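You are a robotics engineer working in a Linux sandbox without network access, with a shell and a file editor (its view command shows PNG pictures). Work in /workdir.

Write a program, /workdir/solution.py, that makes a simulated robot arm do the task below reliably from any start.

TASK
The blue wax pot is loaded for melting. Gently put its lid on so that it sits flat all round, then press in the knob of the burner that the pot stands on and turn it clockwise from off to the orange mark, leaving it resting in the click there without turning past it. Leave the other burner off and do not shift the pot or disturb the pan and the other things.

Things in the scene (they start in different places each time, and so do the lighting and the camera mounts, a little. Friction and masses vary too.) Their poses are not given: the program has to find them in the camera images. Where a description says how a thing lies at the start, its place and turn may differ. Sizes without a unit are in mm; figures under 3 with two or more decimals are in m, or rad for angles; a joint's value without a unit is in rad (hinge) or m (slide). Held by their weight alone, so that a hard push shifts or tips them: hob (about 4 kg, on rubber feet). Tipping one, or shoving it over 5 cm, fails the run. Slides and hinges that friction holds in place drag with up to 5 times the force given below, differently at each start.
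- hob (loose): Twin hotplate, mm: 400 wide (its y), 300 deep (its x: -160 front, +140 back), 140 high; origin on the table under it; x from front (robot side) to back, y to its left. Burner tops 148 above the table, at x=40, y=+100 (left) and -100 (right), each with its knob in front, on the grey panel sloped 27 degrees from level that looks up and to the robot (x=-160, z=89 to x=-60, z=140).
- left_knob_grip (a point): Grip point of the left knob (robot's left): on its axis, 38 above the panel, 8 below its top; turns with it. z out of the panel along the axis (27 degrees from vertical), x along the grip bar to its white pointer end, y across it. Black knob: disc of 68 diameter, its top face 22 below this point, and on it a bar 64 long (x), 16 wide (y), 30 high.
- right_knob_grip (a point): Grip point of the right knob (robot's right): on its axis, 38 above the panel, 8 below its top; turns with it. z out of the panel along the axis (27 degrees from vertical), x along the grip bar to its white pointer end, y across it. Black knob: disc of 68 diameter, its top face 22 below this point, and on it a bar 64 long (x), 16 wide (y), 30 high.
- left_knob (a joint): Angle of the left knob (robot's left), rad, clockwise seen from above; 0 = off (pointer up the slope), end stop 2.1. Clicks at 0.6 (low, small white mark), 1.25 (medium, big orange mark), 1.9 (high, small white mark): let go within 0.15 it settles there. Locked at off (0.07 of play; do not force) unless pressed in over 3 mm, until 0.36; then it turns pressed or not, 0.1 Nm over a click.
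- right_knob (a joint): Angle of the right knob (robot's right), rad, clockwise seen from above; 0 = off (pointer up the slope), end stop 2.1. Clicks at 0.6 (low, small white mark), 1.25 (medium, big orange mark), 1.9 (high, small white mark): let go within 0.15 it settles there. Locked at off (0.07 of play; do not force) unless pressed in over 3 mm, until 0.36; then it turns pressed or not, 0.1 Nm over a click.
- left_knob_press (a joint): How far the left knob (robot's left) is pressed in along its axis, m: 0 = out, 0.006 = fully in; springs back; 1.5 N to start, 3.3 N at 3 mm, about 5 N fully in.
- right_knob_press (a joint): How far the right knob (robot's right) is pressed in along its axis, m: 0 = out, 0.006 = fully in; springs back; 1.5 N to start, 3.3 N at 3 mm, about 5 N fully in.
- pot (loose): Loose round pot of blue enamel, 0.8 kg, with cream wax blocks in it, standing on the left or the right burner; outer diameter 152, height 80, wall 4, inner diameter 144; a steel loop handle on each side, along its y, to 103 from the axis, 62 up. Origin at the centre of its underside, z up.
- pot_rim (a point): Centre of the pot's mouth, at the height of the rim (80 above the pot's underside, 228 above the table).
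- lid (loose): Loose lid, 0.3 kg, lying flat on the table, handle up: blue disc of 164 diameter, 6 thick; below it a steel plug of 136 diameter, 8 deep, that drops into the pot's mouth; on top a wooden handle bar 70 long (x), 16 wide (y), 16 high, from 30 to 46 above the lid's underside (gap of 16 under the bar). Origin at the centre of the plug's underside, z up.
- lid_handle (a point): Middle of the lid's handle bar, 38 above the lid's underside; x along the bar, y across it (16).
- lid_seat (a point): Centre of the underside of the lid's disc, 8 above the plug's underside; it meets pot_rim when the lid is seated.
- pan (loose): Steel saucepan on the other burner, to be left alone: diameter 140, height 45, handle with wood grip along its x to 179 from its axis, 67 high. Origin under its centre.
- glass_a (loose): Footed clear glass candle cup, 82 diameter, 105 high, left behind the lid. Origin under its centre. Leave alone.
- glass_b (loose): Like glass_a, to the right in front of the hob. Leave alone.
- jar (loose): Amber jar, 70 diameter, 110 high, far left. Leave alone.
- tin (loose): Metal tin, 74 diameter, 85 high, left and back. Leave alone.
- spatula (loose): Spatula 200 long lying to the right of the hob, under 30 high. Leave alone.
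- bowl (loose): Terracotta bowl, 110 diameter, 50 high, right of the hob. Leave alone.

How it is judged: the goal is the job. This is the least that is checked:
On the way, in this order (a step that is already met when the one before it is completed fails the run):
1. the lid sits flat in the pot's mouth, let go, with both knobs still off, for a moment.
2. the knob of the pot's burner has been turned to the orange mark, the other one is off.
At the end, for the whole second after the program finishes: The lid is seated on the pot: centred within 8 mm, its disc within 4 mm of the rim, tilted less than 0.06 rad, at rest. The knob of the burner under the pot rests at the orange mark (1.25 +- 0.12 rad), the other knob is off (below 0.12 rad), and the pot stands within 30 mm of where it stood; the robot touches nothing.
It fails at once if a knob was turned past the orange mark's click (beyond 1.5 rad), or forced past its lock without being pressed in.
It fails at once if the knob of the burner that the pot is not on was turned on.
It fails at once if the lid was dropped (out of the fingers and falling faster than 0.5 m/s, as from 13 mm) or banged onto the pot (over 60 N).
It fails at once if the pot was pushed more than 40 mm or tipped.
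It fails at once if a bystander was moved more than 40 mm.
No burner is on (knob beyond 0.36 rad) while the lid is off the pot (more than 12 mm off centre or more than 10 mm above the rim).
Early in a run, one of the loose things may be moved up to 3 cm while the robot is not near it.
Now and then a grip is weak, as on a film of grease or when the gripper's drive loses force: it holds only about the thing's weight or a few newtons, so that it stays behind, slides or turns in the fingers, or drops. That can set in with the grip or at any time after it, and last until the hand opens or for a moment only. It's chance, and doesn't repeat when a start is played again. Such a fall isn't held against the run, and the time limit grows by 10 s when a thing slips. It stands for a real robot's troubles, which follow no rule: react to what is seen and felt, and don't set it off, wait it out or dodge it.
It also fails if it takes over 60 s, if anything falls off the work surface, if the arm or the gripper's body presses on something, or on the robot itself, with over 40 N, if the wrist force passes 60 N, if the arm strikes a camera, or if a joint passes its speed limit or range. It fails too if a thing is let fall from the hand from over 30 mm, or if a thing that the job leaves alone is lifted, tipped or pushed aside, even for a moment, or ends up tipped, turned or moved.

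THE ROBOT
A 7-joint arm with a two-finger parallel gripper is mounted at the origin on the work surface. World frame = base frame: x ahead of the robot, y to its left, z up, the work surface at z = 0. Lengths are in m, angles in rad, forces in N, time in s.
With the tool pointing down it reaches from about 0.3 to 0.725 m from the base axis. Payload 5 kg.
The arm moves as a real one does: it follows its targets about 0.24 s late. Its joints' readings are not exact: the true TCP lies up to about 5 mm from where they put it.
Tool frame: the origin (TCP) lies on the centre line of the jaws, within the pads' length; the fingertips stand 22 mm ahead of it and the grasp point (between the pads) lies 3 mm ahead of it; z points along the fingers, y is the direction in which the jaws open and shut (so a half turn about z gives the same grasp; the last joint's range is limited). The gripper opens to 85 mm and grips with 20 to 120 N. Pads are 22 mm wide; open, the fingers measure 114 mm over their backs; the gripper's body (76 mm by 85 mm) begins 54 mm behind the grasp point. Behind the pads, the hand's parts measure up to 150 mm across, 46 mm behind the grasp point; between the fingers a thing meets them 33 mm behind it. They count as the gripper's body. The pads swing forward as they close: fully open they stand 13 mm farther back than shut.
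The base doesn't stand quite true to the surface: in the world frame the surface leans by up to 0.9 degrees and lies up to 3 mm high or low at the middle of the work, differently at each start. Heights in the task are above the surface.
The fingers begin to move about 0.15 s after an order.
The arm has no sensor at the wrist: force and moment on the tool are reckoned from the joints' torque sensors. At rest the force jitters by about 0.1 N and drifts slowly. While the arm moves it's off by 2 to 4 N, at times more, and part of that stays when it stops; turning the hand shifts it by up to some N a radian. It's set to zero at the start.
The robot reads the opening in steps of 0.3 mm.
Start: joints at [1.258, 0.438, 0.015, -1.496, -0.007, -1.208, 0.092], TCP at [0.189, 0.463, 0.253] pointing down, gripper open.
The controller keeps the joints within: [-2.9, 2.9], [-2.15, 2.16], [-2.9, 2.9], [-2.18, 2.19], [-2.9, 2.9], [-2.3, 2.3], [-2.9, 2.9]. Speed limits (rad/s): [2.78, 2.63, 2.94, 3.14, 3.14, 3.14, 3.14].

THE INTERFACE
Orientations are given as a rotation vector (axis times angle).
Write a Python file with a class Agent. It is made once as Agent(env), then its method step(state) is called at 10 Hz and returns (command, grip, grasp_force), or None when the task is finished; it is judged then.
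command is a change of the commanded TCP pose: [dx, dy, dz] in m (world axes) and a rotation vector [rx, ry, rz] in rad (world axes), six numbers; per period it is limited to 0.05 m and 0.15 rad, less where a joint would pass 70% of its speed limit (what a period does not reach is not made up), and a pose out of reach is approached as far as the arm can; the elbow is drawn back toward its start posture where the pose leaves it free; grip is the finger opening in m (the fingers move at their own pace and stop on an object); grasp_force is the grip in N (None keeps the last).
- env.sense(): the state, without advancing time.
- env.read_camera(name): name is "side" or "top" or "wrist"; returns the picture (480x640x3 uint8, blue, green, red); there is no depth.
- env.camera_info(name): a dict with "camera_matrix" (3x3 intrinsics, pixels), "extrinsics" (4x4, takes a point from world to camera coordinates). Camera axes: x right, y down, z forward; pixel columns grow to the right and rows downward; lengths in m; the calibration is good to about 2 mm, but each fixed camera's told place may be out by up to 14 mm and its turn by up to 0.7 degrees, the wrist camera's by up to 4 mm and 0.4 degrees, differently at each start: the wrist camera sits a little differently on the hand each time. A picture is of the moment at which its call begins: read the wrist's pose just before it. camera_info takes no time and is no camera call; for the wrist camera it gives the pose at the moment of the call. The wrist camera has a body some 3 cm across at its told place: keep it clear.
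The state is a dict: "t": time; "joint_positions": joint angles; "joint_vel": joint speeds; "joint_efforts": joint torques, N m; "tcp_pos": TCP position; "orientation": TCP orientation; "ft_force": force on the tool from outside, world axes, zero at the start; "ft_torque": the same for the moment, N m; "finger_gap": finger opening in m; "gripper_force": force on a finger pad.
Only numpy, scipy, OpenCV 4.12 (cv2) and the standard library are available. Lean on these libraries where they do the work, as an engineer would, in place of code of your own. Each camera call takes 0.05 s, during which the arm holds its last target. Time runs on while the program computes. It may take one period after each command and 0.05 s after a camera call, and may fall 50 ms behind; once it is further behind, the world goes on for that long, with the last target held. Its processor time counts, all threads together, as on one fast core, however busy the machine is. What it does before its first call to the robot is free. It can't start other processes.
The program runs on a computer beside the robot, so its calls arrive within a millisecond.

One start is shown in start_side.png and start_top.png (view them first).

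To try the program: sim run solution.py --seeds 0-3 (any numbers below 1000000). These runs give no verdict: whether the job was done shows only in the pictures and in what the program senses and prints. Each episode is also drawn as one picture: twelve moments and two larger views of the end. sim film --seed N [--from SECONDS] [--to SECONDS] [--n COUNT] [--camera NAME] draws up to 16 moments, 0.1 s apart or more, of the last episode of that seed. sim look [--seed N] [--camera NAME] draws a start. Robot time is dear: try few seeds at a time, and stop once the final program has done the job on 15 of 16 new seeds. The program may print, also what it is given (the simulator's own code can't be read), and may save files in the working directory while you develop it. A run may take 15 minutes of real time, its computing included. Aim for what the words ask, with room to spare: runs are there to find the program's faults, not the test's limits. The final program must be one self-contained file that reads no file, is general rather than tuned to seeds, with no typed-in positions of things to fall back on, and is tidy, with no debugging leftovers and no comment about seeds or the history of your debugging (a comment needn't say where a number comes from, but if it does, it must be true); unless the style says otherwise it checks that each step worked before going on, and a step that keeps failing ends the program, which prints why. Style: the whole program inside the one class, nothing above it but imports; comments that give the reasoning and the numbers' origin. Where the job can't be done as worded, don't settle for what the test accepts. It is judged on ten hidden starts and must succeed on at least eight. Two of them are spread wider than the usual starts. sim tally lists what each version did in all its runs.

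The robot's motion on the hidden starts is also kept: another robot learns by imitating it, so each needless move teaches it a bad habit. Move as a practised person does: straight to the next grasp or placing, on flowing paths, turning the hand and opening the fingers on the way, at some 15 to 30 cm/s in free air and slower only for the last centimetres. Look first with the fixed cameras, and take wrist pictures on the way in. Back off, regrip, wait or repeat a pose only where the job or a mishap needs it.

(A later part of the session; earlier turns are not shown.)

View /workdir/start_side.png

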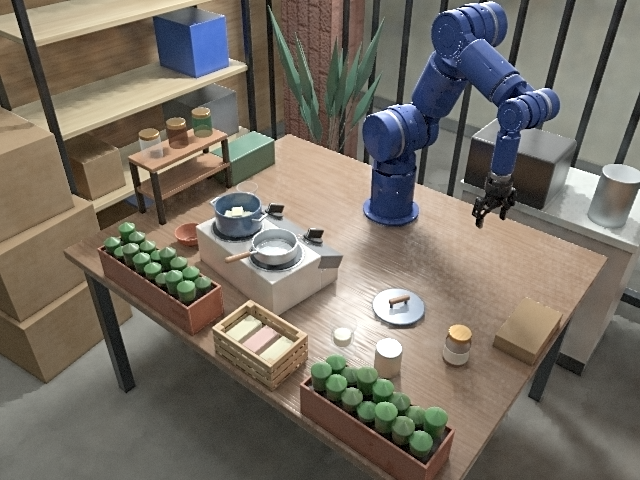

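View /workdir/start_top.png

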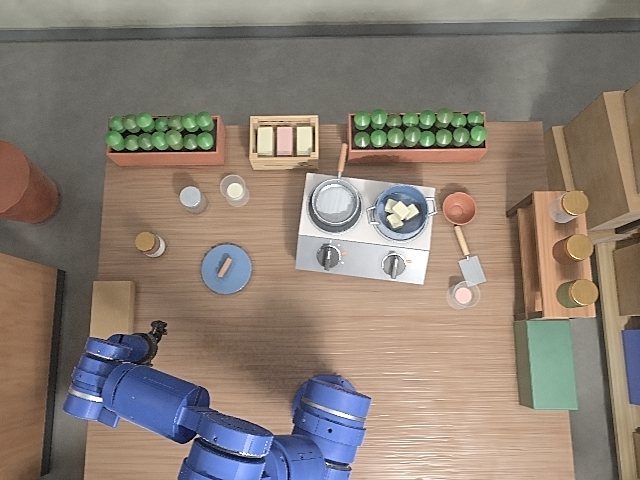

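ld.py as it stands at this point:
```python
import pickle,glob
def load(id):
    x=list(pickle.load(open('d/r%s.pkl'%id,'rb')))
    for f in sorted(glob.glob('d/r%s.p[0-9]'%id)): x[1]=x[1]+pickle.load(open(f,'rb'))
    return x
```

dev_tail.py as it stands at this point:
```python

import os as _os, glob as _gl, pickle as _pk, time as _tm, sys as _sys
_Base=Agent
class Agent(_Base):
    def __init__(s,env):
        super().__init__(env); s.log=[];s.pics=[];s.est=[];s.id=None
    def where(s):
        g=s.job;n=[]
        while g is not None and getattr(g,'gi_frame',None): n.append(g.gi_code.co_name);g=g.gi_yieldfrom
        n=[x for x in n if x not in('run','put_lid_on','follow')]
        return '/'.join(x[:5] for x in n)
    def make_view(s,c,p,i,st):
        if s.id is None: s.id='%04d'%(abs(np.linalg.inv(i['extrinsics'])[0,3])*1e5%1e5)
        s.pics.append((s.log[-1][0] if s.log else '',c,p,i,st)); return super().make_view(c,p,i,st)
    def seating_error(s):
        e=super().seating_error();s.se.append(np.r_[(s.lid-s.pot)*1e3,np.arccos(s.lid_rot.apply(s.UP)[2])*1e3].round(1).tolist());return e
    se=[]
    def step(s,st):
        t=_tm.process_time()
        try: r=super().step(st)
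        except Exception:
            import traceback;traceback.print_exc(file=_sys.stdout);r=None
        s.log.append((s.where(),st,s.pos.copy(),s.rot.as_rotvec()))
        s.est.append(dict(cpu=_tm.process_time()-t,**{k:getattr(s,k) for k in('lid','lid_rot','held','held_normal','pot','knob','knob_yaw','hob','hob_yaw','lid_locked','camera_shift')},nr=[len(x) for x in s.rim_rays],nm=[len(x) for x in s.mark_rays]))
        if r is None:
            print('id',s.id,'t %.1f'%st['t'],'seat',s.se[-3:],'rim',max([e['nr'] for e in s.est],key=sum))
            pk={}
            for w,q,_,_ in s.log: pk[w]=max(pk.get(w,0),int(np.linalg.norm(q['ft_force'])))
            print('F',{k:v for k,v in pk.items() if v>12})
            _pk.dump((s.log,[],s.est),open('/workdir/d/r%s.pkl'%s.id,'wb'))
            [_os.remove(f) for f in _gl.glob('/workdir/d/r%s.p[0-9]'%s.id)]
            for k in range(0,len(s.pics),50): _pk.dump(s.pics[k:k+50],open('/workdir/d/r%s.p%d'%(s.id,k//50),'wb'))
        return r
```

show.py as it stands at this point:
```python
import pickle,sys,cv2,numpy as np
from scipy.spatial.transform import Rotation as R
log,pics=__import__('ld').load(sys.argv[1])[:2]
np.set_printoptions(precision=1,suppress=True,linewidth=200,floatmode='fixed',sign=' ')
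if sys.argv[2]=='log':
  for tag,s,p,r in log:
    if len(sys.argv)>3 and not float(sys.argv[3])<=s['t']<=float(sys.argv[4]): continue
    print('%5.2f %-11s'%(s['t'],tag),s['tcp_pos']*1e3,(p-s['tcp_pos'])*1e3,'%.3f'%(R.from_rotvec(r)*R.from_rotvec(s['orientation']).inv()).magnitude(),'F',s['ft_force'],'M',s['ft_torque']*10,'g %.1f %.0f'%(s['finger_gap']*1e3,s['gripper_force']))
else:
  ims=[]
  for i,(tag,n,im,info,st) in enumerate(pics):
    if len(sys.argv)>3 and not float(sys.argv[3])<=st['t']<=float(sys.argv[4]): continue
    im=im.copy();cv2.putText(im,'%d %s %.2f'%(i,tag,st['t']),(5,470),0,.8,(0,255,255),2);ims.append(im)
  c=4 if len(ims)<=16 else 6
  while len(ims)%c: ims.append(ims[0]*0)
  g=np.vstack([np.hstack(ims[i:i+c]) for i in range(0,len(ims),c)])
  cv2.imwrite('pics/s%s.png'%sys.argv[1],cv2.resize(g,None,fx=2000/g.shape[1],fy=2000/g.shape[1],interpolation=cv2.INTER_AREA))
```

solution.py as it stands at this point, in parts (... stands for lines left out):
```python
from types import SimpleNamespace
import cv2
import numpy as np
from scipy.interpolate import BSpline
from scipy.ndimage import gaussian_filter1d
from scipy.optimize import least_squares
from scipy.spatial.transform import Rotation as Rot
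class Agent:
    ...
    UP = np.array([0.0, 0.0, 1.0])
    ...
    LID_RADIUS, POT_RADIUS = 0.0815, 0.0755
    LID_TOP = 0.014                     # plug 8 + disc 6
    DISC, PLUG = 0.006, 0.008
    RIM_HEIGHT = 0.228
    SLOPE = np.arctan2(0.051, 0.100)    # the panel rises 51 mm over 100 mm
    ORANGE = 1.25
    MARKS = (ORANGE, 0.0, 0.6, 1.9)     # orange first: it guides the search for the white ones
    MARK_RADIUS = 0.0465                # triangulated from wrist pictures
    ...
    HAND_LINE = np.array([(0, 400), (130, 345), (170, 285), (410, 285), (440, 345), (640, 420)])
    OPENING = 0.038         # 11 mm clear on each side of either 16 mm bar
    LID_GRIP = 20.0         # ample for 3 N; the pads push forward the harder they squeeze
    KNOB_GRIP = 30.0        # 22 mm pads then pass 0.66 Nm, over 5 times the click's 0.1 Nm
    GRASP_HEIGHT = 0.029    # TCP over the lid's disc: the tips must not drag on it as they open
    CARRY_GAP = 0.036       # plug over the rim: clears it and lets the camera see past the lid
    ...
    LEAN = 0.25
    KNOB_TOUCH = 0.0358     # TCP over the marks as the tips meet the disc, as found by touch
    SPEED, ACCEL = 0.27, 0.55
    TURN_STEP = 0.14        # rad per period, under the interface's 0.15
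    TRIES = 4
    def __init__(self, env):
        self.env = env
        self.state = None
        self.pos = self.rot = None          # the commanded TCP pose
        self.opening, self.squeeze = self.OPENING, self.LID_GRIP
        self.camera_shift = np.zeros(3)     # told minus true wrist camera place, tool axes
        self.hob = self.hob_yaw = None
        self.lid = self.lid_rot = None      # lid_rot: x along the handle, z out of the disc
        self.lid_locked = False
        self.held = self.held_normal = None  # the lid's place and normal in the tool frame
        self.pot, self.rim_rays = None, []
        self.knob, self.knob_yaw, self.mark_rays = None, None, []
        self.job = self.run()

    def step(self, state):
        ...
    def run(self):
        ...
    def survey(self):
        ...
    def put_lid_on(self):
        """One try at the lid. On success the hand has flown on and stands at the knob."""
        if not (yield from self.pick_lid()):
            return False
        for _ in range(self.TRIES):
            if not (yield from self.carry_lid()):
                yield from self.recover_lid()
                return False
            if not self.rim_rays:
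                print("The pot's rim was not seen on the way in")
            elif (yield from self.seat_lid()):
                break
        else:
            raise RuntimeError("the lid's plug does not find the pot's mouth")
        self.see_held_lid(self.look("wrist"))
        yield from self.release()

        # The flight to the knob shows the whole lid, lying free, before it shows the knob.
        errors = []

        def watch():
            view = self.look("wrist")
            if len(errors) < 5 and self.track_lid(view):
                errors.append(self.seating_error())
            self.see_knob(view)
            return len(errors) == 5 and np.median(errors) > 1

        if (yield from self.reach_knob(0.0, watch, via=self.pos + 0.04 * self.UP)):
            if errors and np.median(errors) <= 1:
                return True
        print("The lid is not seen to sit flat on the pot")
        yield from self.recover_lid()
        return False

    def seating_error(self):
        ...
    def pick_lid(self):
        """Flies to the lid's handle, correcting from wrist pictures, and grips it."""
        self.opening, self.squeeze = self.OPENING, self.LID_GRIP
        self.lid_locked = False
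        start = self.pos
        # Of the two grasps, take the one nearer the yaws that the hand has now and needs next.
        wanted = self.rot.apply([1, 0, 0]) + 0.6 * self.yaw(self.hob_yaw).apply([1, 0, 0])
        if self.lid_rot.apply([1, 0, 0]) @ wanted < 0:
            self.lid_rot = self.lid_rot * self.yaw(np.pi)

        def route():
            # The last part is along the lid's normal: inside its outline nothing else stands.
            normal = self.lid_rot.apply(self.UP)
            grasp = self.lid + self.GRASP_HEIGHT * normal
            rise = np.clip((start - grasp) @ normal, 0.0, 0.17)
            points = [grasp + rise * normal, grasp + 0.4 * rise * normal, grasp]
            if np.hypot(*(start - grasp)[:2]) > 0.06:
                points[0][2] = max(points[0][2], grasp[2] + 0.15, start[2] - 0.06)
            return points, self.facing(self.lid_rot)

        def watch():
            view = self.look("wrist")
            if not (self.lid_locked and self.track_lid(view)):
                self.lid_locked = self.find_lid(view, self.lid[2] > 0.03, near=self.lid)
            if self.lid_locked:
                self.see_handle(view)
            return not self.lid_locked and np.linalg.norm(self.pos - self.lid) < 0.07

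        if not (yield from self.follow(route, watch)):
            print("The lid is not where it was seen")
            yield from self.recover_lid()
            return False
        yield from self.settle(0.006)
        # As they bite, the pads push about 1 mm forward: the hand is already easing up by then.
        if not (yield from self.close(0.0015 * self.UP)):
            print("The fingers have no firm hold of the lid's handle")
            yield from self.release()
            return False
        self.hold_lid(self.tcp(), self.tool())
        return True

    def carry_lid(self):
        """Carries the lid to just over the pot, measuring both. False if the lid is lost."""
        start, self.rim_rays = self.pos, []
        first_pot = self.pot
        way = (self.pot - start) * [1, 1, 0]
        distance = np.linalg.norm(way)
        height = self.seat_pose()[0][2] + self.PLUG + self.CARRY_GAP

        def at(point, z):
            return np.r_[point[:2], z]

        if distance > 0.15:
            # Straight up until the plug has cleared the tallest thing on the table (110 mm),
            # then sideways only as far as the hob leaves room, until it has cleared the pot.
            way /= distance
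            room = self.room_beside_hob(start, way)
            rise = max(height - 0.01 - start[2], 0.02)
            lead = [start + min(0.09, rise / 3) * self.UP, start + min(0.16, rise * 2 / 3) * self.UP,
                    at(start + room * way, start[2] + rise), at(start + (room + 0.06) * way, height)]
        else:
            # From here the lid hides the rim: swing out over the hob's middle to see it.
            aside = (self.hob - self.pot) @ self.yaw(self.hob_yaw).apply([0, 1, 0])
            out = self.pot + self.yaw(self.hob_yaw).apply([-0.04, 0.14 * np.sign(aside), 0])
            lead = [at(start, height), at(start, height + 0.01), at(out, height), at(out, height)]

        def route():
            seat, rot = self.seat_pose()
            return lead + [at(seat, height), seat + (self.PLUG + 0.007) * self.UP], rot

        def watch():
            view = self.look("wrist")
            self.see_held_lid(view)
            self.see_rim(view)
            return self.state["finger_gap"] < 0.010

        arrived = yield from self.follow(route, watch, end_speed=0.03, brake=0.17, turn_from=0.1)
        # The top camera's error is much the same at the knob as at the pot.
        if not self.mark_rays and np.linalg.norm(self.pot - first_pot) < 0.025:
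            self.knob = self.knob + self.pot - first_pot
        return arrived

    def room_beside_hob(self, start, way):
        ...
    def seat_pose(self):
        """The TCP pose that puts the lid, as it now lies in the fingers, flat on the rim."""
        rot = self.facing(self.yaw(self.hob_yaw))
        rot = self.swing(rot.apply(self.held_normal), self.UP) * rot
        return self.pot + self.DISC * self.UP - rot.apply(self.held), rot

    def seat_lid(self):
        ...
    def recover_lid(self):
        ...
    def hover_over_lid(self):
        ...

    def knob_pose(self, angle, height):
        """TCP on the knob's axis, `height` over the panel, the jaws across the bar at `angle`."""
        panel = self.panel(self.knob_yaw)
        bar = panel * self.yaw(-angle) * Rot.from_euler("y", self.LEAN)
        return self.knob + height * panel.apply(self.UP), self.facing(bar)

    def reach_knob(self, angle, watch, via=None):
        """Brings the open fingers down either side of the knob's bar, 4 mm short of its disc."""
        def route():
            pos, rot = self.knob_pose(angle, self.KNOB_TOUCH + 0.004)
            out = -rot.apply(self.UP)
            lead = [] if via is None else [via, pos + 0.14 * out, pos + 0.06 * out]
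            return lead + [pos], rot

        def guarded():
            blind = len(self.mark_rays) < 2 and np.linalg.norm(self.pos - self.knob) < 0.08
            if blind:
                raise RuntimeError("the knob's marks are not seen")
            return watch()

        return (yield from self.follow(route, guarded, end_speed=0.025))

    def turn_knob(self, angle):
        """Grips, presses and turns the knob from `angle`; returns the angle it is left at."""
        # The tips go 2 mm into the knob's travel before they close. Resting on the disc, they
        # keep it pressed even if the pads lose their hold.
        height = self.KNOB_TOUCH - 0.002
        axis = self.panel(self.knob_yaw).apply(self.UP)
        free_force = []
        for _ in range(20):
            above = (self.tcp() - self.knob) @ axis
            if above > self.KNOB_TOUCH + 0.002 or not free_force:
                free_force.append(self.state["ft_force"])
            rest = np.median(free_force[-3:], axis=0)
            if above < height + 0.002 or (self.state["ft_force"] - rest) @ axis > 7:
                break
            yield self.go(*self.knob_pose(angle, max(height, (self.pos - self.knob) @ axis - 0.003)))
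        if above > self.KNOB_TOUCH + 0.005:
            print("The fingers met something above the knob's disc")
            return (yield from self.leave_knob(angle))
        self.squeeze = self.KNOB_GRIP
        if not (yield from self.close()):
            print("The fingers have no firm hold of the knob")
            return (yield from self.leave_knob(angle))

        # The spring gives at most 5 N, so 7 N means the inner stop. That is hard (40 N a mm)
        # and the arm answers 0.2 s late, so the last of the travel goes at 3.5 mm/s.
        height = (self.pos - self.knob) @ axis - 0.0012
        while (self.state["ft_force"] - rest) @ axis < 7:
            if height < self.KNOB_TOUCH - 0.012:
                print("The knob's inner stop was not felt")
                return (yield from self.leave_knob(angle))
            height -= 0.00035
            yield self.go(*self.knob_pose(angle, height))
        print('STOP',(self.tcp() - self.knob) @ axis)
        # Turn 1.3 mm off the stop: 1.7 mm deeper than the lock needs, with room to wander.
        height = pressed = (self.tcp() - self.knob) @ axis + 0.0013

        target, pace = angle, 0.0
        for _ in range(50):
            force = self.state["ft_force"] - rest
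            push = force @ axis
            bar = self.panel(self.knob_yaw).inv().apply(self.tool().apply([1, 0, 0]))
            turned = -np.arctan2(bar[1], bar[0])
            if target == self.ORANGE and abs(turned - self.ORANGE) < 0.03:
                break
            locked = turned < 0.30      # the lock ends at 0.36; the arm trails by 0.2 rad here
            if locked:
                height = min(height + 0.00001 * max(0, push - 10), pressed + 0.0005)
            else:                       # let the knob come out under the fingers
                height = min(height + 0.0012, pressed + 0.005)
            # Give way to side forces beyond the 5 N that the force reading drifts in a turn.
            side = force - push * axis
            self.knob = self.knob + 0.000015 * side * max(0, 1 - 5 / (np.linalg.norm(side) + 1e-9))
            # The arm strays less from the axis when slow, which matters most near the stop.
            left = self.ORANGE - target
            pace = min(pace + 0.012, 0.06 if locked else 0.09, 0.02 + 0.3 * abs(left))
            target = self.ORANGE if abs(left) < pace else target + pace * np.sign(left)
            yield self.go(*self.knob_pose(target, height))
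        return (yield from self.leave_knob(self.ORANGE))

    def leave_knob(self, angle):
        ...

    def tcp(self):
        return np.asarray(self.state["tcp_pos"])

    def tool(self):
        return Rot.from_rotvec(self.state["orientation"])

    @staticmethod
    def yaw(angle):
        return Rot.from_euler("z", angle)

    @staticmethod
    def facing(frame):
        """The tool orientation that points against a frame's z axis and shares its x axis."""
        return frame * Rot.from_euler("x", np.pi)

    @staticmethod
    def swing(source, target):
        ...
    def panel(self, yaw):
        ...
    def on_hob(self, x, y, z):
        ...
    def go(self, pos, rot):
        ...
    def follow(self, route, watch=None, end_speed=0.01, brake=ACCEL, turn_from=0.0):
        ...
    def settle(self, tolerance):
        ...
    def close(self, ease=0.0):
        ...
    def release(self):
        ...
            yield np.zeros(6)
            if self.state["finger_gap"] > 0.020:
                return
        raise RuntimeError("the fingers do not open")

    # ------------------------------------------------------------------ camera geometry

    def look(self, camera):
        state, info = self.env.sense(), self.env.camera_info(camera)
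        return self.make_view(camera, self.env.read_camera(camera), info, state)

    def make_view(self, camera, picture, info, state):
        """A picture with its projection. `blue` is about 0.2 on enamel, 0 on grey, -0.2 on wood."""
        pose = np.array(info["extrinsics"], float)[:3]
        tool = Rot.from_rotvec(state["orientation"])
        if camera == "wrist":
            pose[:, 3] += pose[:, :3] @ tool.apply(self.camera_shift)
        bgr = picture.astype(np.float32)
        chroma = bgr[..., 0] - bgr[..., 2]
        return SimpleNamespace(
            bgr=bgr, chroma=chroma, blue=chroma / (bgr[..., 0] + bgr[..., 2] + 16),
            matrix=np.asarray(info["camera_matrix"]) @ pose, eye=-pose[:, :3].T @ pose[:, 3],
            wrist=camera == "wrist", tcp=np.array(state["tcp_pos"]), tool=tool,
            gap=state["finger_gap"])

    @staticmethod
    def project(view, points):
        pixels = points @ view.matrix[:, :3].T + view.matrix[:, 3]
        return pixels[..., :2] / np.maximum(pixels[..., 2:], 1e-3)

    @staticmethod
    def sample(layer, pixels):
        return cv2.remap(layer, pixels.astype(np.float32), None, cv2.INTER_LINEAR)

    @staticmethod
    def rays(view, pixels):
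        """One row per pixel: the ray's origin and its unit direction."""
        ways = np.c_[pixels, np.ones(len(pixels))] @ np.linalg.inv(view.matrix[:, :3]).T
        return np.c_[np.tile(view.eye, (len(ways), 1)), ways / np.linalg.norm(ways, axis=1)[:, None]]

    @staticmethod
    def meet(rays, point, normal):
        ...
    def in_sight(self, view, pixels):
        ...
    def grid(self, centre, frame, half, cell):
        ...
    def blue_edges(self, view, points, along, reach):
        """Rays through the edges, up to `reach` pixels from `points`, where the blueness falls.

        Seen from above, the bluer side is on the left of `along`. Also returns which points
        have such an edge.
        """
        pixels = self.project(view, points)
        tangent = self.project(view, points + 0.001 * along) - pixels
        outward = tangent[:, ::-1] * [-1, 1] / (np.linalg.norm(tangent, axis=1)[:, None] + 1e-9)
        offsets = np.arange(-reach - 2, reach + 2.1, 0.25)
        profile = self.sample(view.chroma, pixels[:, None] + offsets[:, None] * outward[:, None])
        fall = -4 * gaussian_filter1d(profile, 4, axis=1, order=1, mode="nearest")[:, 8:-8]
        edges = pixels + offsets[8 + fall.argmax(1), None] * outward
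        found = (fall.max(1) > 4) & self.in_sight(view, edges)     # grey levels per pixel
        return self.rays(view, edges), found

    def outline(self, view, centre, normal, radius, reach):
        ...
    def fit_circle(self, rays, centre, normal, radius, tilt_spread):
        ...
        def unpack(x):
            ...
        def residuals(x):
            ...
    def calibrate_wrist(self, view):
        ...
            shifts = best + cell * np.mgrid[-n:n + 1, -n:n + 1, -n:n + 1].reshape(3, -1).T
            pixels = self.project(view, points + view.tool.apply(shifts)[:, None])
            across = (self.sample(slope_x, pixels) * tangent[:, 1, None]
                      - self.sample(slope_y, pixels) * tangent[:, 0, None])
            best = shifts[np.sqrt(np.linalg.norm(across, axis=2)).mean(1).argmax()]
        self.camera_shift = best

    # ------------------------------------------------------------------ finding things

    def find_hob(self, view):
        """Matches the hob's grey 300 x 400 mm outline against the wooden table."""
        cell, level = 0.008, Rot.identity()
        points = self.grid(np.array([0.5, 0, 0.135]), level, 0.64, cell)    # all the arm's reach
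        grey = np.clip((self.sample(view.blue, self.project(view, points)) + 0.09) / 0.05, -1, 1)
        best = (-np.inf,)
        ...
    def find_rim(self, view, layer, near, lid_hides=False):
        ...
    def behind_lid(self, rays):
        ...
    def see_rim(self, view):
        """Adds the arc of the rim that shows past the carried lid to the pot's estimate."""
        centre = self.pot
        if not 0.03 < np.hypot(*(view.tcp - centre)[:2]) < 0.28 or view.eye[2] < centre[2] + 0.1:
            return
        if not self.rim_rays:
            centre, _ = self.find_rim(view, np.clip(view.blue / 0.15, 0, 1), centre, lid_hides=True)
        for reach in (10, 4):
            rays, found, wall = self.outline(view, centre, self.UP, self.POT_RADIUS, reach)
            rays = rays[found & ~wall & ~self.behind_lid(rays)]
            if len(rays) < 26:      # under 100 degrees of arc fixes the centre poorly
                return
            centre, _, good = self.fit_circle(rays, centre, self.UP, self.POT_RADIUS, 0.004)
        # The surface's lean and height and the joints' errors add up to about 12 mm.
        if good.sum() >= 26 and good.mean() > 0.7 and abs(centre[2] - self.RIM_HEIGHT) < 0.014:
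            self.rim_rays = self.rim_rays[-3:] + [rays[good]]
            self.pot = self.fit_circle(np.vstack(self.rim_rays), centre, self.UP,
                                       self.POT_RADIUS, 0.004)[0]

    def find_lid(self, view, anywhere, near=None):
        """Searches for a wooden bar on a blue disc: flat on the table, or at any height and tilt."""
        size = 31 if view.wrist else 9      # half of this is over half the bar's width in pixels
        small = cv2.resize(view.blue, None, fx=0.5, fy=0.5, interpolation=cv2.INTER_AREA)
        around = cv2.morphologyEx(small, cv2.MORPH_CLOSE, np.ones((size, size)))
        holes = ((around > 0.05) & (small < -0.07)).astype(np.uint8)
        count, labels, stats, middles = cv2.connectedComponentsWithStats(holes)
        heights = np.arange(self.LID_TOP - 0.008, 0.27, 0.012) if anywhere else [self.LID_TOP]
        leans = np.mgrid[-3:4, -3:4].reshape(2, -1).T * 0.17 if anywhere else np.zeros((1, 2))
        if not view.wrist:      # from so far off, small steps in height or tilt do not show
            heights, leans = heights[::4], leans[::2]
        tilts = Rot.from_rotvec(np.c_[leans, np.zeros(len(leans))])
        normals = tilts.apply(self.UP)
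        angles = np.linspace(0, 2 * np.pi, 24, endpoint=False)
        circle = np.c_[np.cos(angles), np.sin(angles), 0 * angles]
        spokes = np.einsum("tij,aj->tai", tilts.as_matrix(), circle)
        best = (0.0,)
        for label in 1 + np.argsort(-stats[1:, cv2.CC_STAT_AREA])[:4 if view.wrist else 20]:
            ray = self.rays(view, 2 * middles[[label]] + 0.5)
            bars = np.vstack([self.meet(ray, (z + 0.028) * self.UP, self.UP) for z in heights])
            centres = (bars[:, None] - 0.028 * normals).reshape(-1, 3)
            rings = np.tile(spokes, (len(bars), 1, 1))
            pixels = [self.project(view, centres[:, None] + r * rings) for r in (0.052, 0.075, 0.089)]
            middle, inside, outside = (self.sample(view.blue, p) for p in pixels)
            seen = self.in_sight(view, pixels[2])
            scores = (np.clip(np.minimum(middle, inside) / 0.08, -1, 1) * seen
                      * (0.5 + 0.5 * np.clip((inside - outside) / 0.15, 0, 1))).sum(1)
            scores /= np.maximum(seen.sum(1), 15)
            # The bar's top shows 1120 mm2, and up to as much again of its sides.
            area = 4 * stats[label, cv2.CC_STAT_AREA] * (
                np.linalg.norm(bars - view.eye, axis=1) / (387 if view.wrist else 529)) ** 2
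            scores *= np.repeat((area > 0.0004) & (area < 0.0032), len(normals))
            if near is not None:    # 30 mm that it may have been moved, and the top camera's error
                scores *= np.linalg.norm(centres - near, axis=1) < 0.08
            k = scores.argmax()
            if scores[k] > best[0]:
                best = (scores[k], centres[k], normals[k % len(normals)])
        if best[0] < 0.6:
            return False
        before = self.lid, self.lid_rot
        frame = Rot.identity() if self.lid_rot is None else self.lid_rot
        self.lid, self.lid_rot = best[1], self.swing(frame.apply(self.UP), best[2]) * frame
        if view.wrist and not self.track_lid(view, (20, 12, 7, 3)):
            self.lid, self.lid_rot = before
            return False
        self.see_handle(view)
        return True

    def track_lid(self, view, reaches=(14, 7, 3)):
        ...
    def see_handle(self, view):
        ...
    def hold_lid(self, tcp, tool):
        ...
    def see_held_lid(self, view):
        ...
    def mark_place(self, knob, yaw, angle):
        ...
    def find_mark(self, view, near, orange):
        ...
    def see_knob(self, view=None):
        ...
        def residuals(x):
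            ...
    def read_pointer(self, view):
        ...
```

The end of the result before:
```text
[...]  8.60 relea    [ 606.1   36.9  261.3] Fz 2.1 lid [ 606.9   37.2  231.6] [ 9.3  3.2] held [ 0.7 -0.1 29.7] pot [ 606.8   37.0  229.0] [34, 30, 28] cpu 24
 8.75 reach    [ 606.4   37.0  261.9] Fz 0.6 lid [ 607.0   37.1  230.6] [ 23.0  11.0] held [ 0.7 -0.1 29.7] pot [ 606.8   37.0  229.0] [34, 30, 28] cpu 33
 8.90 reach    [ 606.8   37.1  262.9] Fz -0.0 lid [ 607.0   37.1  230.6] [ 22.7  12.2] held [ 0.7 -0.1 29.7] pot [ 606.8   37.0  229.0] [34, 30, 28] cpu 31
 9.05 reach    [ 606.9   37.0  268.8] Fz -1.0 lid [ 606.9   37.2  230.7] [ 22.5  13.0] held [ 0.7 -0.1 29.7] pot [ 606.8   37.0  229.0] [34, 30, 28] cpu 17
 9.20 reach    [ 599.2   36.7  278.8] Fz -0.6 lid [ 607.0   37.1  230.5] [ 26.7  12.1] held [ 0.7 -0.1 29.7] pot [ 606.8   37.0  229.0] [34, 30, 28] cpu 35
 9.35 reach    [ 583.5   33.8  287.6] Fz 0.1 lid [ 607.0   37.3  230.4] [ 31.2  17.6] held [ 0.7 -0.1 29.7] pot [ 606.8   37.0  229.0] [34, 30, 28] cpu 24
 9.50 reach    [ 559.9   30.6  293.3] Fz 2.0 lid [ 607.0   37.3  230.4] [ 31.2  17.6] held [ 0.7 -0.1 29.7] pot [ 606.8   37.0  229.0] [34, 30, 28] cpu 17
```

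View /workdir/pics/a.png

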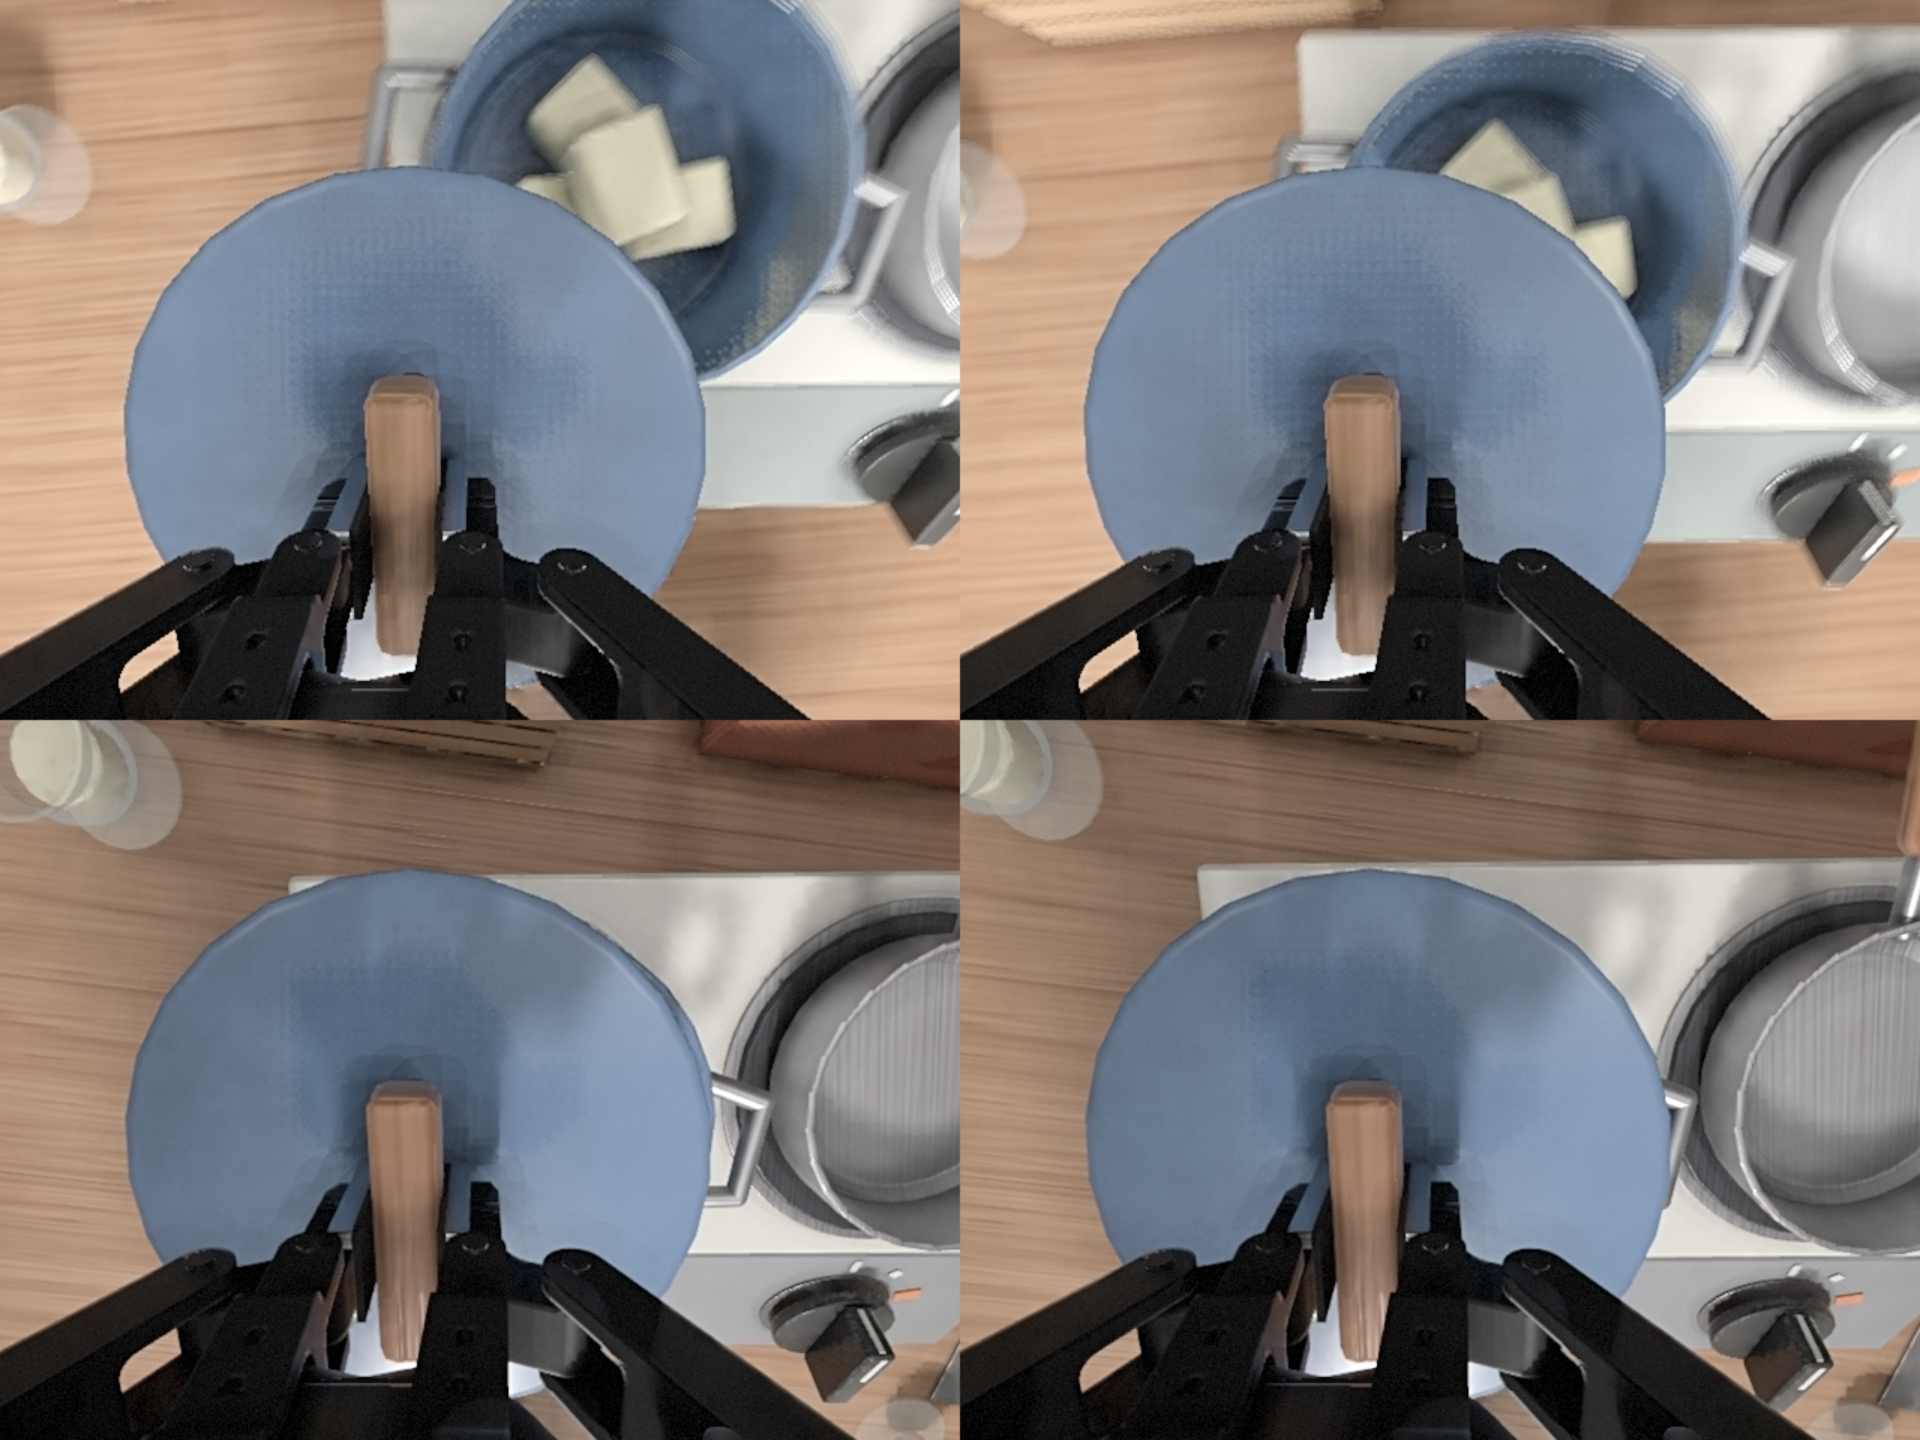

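```bash
cd /workdir; cat > t3.py <<'E'
import ld,sys,numpy as np,ik,cv2
from solution import *
ims=[]
for id,ts in(('25158',(5.4,5.55,5.7,5.85,6.0,6.15)),('23060',(8.35,8.5,8.65)),('19492',(8.3,8.45,8.6))):
    log,pics,est=ld.load(id)
    for t in ts:
        p=min(pics,key=lambda p:abs(p[4]['t']-t));k=min(range(len(log)),key=lambda i:abs(log[i][1]['t']-t));e=est[k]
        a=Agent(None);a.camera_shift=e['camera_shift'];a.lid=e['lid'];a.lid_rot=e['lid_rot'];v=a.make_view(*p[1:])
        pot=[x['pot'] for x,l in zip(est,log) if l[0]=='seat_'][0]
        r,f,w=a.outline(v,pot,a.UP,a.POT_RADIUS,6);uv=a.project(v,r[:,:3]+r[:,3:]*.2)
        im=cv2.resize(np.hstack([p[2][:400,330:],cv2.cvtColor(np.clip(v.chroma[:400,330:]*2.5+80,0,255).astype(np.uint8),8)]),None,fx=1,fy=1)
        for u,ff,ww,b in zip(uv,f,w,a.behind_lid(r)):
            if not b: cv2.circle(im,(int(u[0]-330+310),int(u[1])),1,(255,0,0) if ww else (0,200,0) if ff else (0,0,255),-1)
        ims.append(im)
cv2.imwrite('pics/a.png',np.vstack([np.hstack(ims[i:i+3]) for i in(0,3,6,9)]))
E
python3 t3.py
```

View /workdir/pics/a.png

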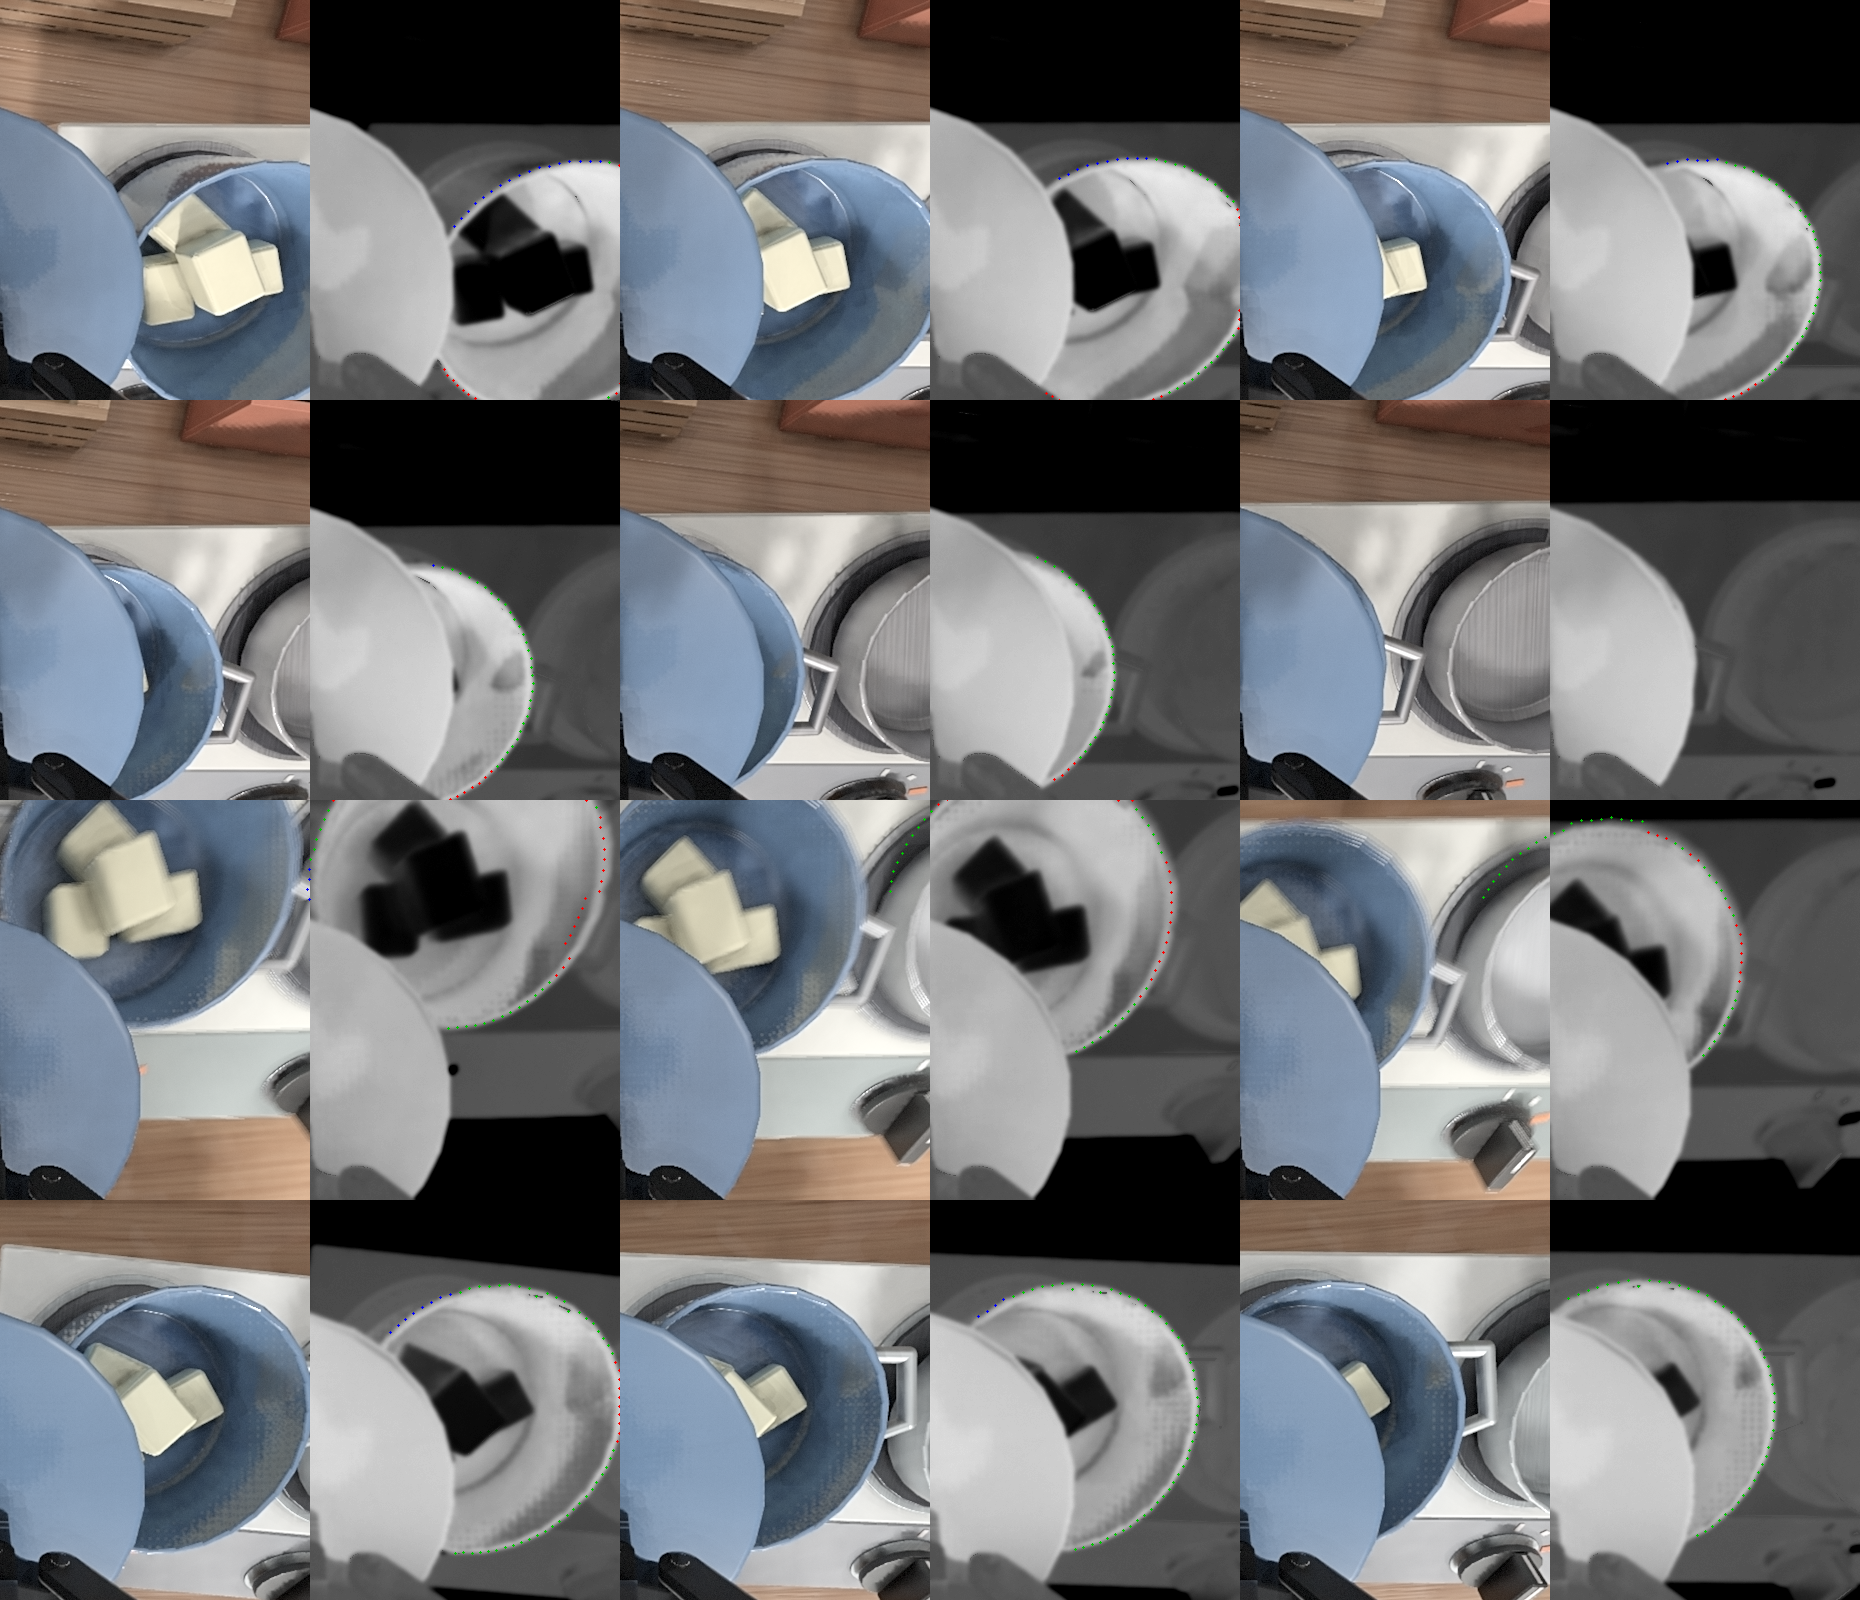

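```bash
cd /workdir; python3 - <<'E'
s=open('solution.py').read()
def rep(a,b):
    global s
    assert s.count(a)==1,a
    s=s.replace(a,b)
def between(a,b,new):
    global s
    i=s.index(a);j=s.index(b,i);s=s[:i]+new+s[j:]
between("    def look(self, camera):","    @staticmethod\n    def project",'''    def look(self, camera):
        before, info = self.env.sense(), self.env.camera_info(camera)
        picture = self.env.read_camera(camera)
        return self.make_view(camera, picture, info, before, self.env.sense())

    def make_view(self, camera, picture, info, before, after):
        """A picture with its projection. `blue` is about 0.2 on enamel, 0 on grey, -0.2 on wood."""
        pose = np.array(info["extrinsics"], float)[:3]
        tcp, tool = np.array(before["tcp_pos"]), Rot.from_rotvec(before["orientation"])
        elapsed = max(after["t"] - before["t"], 0.05)
        velocity = (after["tcp_pos"] - tcp) / elapsed
        blur = 0.0
        if camera == "wrist":
            # Take the hand's pose at the middle of the exposure, and the camera's true place.
            spin = (Rot.from_rotvec(after["orientation"]) * tool.inv()).as_rotvec() / elapsed
            undo, earlier = Rot.from_rotvec(self.lag * spin), tcp - self.lag * velocity
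            pose[:, 3] += pose[:, :3] @ (tcp - undo.apply(earlier) + tool.apply(self.camera_shift))
            pose[:, :3] = pose[:, :3] @ undo.as_matrix()
            tcp, tool = earlier, undo.inv() * tool
            blur = 2 * self.lag * np.linalg.norm(velocity) * 387 / 0.2      # pixels, at 0.2 m
        bgr = picture.astype(np.float32)
        chroma = bgr[..., 0] - bgr[..., 2]
        return SimpleNamespace(
            bgr=bgr, chroma=chroma, blue=chroma / (bgr[..., 0] + bgr[..., 2] + 16),
            matrix=np.asarray(info["camera_matrix"]) @ pose, eye=-pose[:, :3].T @ pose[:, 3],
            wrist=camera == "wrist", tcp=tcp, tool=tool, velocity=velocity, blur=blur,
            gap=before["finger_gap"])

''')
between("        offsets = np.arange(-reach - 2","        return self.rays(view, edges), found",'''        width = max(1.0, view.blur / 3)     # smoothing in pixels: finds the middle of a smear
        offsets = np.arange(-reach - 5, reach + 5.1, 0.25)
        profile = self.sample(view.chroma, pixels[:, None] + offsets[:, None] * outward[:, None])
        fall = -4 * gaussian_filter1d(profile, 4 * width, axis=1, order=1, mode="nearest")[:, 20:-20]
        edges = pixels + offsets[20 + fall.argmax(1), None] * outward
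        found = (fall.max(1) * width > 4) & self.in_sight(view, edges)  # a step of some 15 levels
''')
rep("""        self.hob = self.hob_yaw = None
""","""        self.lag = 0.0                      # half the wrist camera's exposure time, s
        self.hob = self.hob_yaw = None
""")
rep("""        self.pot, self.rim_rays = None, []
""","""        self.pot, self.rim_rays, self.carry_yaw = None, [], 0.0
""")
rep("""            if self.lid_locked:
                self.see_handle(view)
""","""            if self.lid_locked:
                self.see_handle(view)
                sightings.append((self.lid[2], view.velocity[2]))
""")
rep("""        start = self.pos
        # Of the two""","""        start, sightings = self.pos, []
        # Of the two""")
rep("""        yield from self.settle(0.006)
""","""        yield from self.settle(0.007)
        watch()
        self.calibrate_lag(sightings)
""")
rep("""    # ------------------------------------------------------------------ finding things
""",'''    def calibrate_lag(self, sightings):
        """Finds the exposure's lag from the lid's height as seen descending fast and nearly still.

        In dim light the picture is smeared over the last 20 ms or so, and shows the hand some
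        2 mm behind where it is: half the plug's play.
        """
        if len(sightings) >= 2:
            (fast_height, fast), (slow_height, slow) = sightings[-2:]
            if slow - fast > 0.1:
                self.lag = np.clip(self.lag + (slow_height - fast_height) / (slow - fast), 0, 0.02)

    # ------------------------------------------------------------------ finding things
''')
between("        for reach in (10, 4):","    def find_lid",'''        # A first sighting needs 100 degrees of arc; shorter ones then add to it.
        least = 14 if self.rim_rays else 26
        for reach in (10, 4):
            rays, found, wall = self.outline(view, centre, self.UP, self.POT_RADIUS, reach)
            rays = rays[found & ~wall & ~self.behind_lid(rays)]
            if len(rays) < least:
                return
            centre, _, good = self.fit_circle(np.vstack(self.rim_rays + [rays]), centre, self.UP,
                                              self.POT_RADIUS, 0.005)
        good = good[-len(rays):]
        # The surface's lean and height and the joints' errors add up to about 12 mm.
        if good.sum() >= least and good.mean() > 0.6 and abs(centre[2] - self.RIM_HEIGHT) < 0.016:
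            self.pot = centre
            self.rim_rays = self.rim_rays[-5:] + [rays]

''')
rep("""            way /= distance
""","""            way /= distance
            # The camera sees most of the rim when the pot comes in 70 degrees to its right.
            self.carry_yaw = np.clip(np.arctan2(way[1], way[0]) + 1.22, -0.5, 0.9)
""")
rep("""            # From here the lid hides the rim: swing out over the hob's middle to see it.
            aside = (self.hob - self.pot) @ self.yaw(self.hob_yaw).apply([0, 1, 0])
            out = self.pot + self.yaw(self.hob_yaw).apply([-0.04, 0.14 * np.sign(aside), 0])
""","""            # From here the lid hides the rim: swing out to the left and come in again.
            self.carry_yaw = self.hob_yaw
            out = self.pot + self.yaw(self.carry_yaw).apply([-0.05, 0.13, 0])
""")
rep("""        rot = self.facing(self.yaw(self.hob_yaw))
        rot = self.swing""","""        rot = self.facing(self.yaw(self.carry_yaw))
        rot = self.swing""")
rep("""        if (yield from self.reach_knob(0.0, watch, via=self.pos + 0.04 * self.UP)):""",
"""        # The fingers first rise clear of the handle, sliding back along it.
        off = self.rot.apply([-0.45, 0, -1])
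        if (yield from self.reach_knob(0.0, watch, [self.pos + 0.02 * off, self.pos + 0.045 * off])):""")
rep("via=None):","via=()):")
rep("lead = [] if via is None else [via, pos + 0.14 * out, pos + 0.06 * out]","lead = [*via, pos + 0.14 * out, pos + 0.06 * out] if via else []")
rep("guarded, end_speed=0.025))","guarded, end_speed=0.025, turn_from=0.1))")

between("        # The spring gives at most 5 N","        return (yield from self.leave_knob(self.ORANGE))",'''        def feel():
            """The push along the axis. Gives way to side forces beyond the reading's 5 N drift."""
            force = self.state["ft_force"] - rest
            side = force - (force @ axis) * axis
            self.knob = self.knob + 0.000015 * side * max(0, 1 - 5 / (np.linalg.norm(side) + 1e-9))
            return force @ axis

        # The spring gives at most 5 N, so 7 N means the inner stop. That is hard (40 N a mm)
        # and the arm answers 0.2 s late, so the last of the travel goes at 3.5 mm/s.
        height = (self.pos - self.knob) @ axis - 0.0012
        while feel() < 7:
            if height < self.KNOB_TOUCH - 0.012:
                print("The knob's inner stop was not felt")
                return (yield from self.leave_knob(angle))
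            height -= 0.00035
            yield self.go(*self.knob_pose(angle, height))
        print('STOP',(self.tcp() - self.knob) @ axis)
        # Ease 1.4 mm off the stop, which leaves 1.6 mm more than the lock needs. The shoulder
        # sticks as it reverses, and would wedge the hand against the stop if the turn began first.
        height = pressed = (self.tcp() - self.knob) @ axis + 0.0014
        for i in range(9):
            if feel() < 7 and i > 0:
                break
            yield self.go(*self.knob_pose(angle, height + 0.0004))

        target, pace = angle, 0.0
        for _ in range(70):
            push = feel()
            bar = self.panel(self.knob_yaw).inv().apply(self.tool().apply([1, 0, 0]))
            turned = -np.arctan2(bar[1], bar[0])
            if target == self.ORANGE and abs(turned - self.ORANGE) < 0.03:
                break
            locked = turned < 0.32      # the lock ends at 0.36, and the arm answers 0.2 s late
            if locked:
                height = pressed + np.clip(0.00006 * (push - 8), 0, 0.001)
            else:                       # let the knob come out under the fingers
                height = min(height + 0.0012, pressed + 0.005)
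            # The arm strays less from the axis when slow: so near the stop, and when it binds.
            left = self.ORANGE - target
            bind = np.linalg.norm(self.state["ft_force"] - rest)
            pace = min(pace + 0.012, 0.02 + 0.3 * abs(left),
                       (0.045 if locked else 0.09) * np.clip((40 - bind) / 20, 0.1, 1))
            target = self.ORANGE if abs(left) < pace else target + pace * np.sign(left)
            yield self.go(*self.knob_pose(target, height))
''')
open('solution.py','w').write(s)
s=open('dev_tail.py').read()
rep("def make_view(s,c,p,i,st):","def make_view(s,c,p,i,st,af):")
rep("c,p,i,st)); return super().make_view(c,p,i,st)","c,p,i,st,af)); return super().make_view(c,p,i,st,af)")
rep("'camera_shift')","'camera_shift','lag')")
rep("'t %.1f'%st['t'],","'t %.1f lag %.1f'%(st['t'],s.lag*1e3),")
rep("        if r is None:","""        if np.linalg.norm(st['ft_force'])>45: print('HIGH',s.id,st['t'],s.where());_pk.dump((s.log,[],s.est),open('/workdir/d/r%s.pkl'%s.id,'wb'))
        if r is None:""")
open('dev_tail.py','w').write(s)
s=open('show.py').read().replace("(tag,n,im,info,st)","(tag,n,im,info,st,*_)");open('show.py','w').write(s)
E
cat > t4.py <<'E'
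import ld,sys,numpy as np,ik,cv2
from solution import *
np.set_printoptions(precision=1,suppress=True,linewidth=200,floatmode='fixed',sign=' ')
def after(s):
    t=ik.fk(s['joint_positions'])[2]@s['joint_vel']*.05
    return dict(t=s['t']+.05,tcp_pos=s['tcp_pos']+t[:3],orientation=(Rot.from_rotvec(t[3:])*Rot.from_rotvec(s['orientation'])).as_rotvec())
for id,lag in (('23060',0),('23060',.011),('25158',0),('19492',0),('21444',0),('20694',0),('20694',.003),('17594',0),('21078',0),('22199',0),('20972',0),('19952',0)):
    log,pics,est=ld.load(id);a=Agent(None);a.lag=lag;a.camera_shift=est[-1]['camera_shift'];a.pot=est[0]['pot'];on=False
    for k,(l,e) in enumerate(zip(log,est)):
        if l[0]=='carry':
            p=min(pics,key=lambda p:abs(p[4]['t']-l[1]['t']));a.held,a.held_normal=e['held'],e['held_normal']
            v=a.make_view(*p[1:5],after(p[4]));a.see_held_lid(v);a.see_rim(v);on=True
        if l[0]=='relea' and on:
            print(id,lag,'old',e['pot']*1e3,'new',a.pot*1e3,'dz %.1f'%((est[k+2]['lid'][2]-a.pot[2])*1e3),[len(r) for r in a.rim_rays]);a.rim_rays=[];on=False
E
python3 t4.py
```

```text
23060 0 old [629.5 -36.4 218.9] new [627.9 -36.7 220.0] dz 8.4 [30, 29, 30]
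23060 0 old [628.2 -36.5 225.6] new [626.4 -42.8 228.3] dz 0.1 [33, 27, 20, 16]
23060 0.011 old [629.5 -36.4 218.9] new [628.0 -35.5 220.9] dz 7.5 [36, 40, 51, 38]
23060 0.011 old [628.2 -36.5 225.6] new [627.9 -37.4 224.6] dz 3.8 [20, 15, 16, 28, 37, 28]
25158 0 old [ 606.8   37.0  229.0] new [ 606.8   37.0  229.0] dz 1.6 [34, 30, 28]
19492 0 old [ 582.9   59.1  229.5] new [ 582.9   59.2  229.4] dz 4.2 [29, 44, 50, 47, 35]
21444 0 old [ 652.4 -110.2  228.0] new [ 652.4 -110.4  227.6] dz 6.3 [30, 56, 54, 49, 39, 27]
20694 0 old [624.1 -28.8 224.6] new [624.1 -28.7 224.6] dz 5.0 [57, 54, 45, 35]
20694 0.003 old [624.1 -28.8 224.6] new [624.0 -28.4 224.5] dz 5.1 [57, 54, 45, 35]
17594 0 old [574.3 -83.6 226.7] new [574.4 -83.8 226.4] dz 4.6 [26, 32, 44, 43, 35]
21078 0 old [ 588.9 -149.6  227.3] new [ 588.9 -149.6  227.4] dz 5.5 [59, 54, 46, 35]
22199 0 old [616.9  -1.2 223.6] new [616.9  -1.2 223.6] dz 6.0 [56, 58, 49, 38]
20972 0 old [581.6 -14.4 228.6] new [581.6 -14.4 228.6] dz 5.9 [38, 45, 45, 36]
19952 0 old [ 568.2 -176.7  223.8] new [ 568.3 -176.6  223.8] dz 5.9 [32, 47, 51, 37]
```

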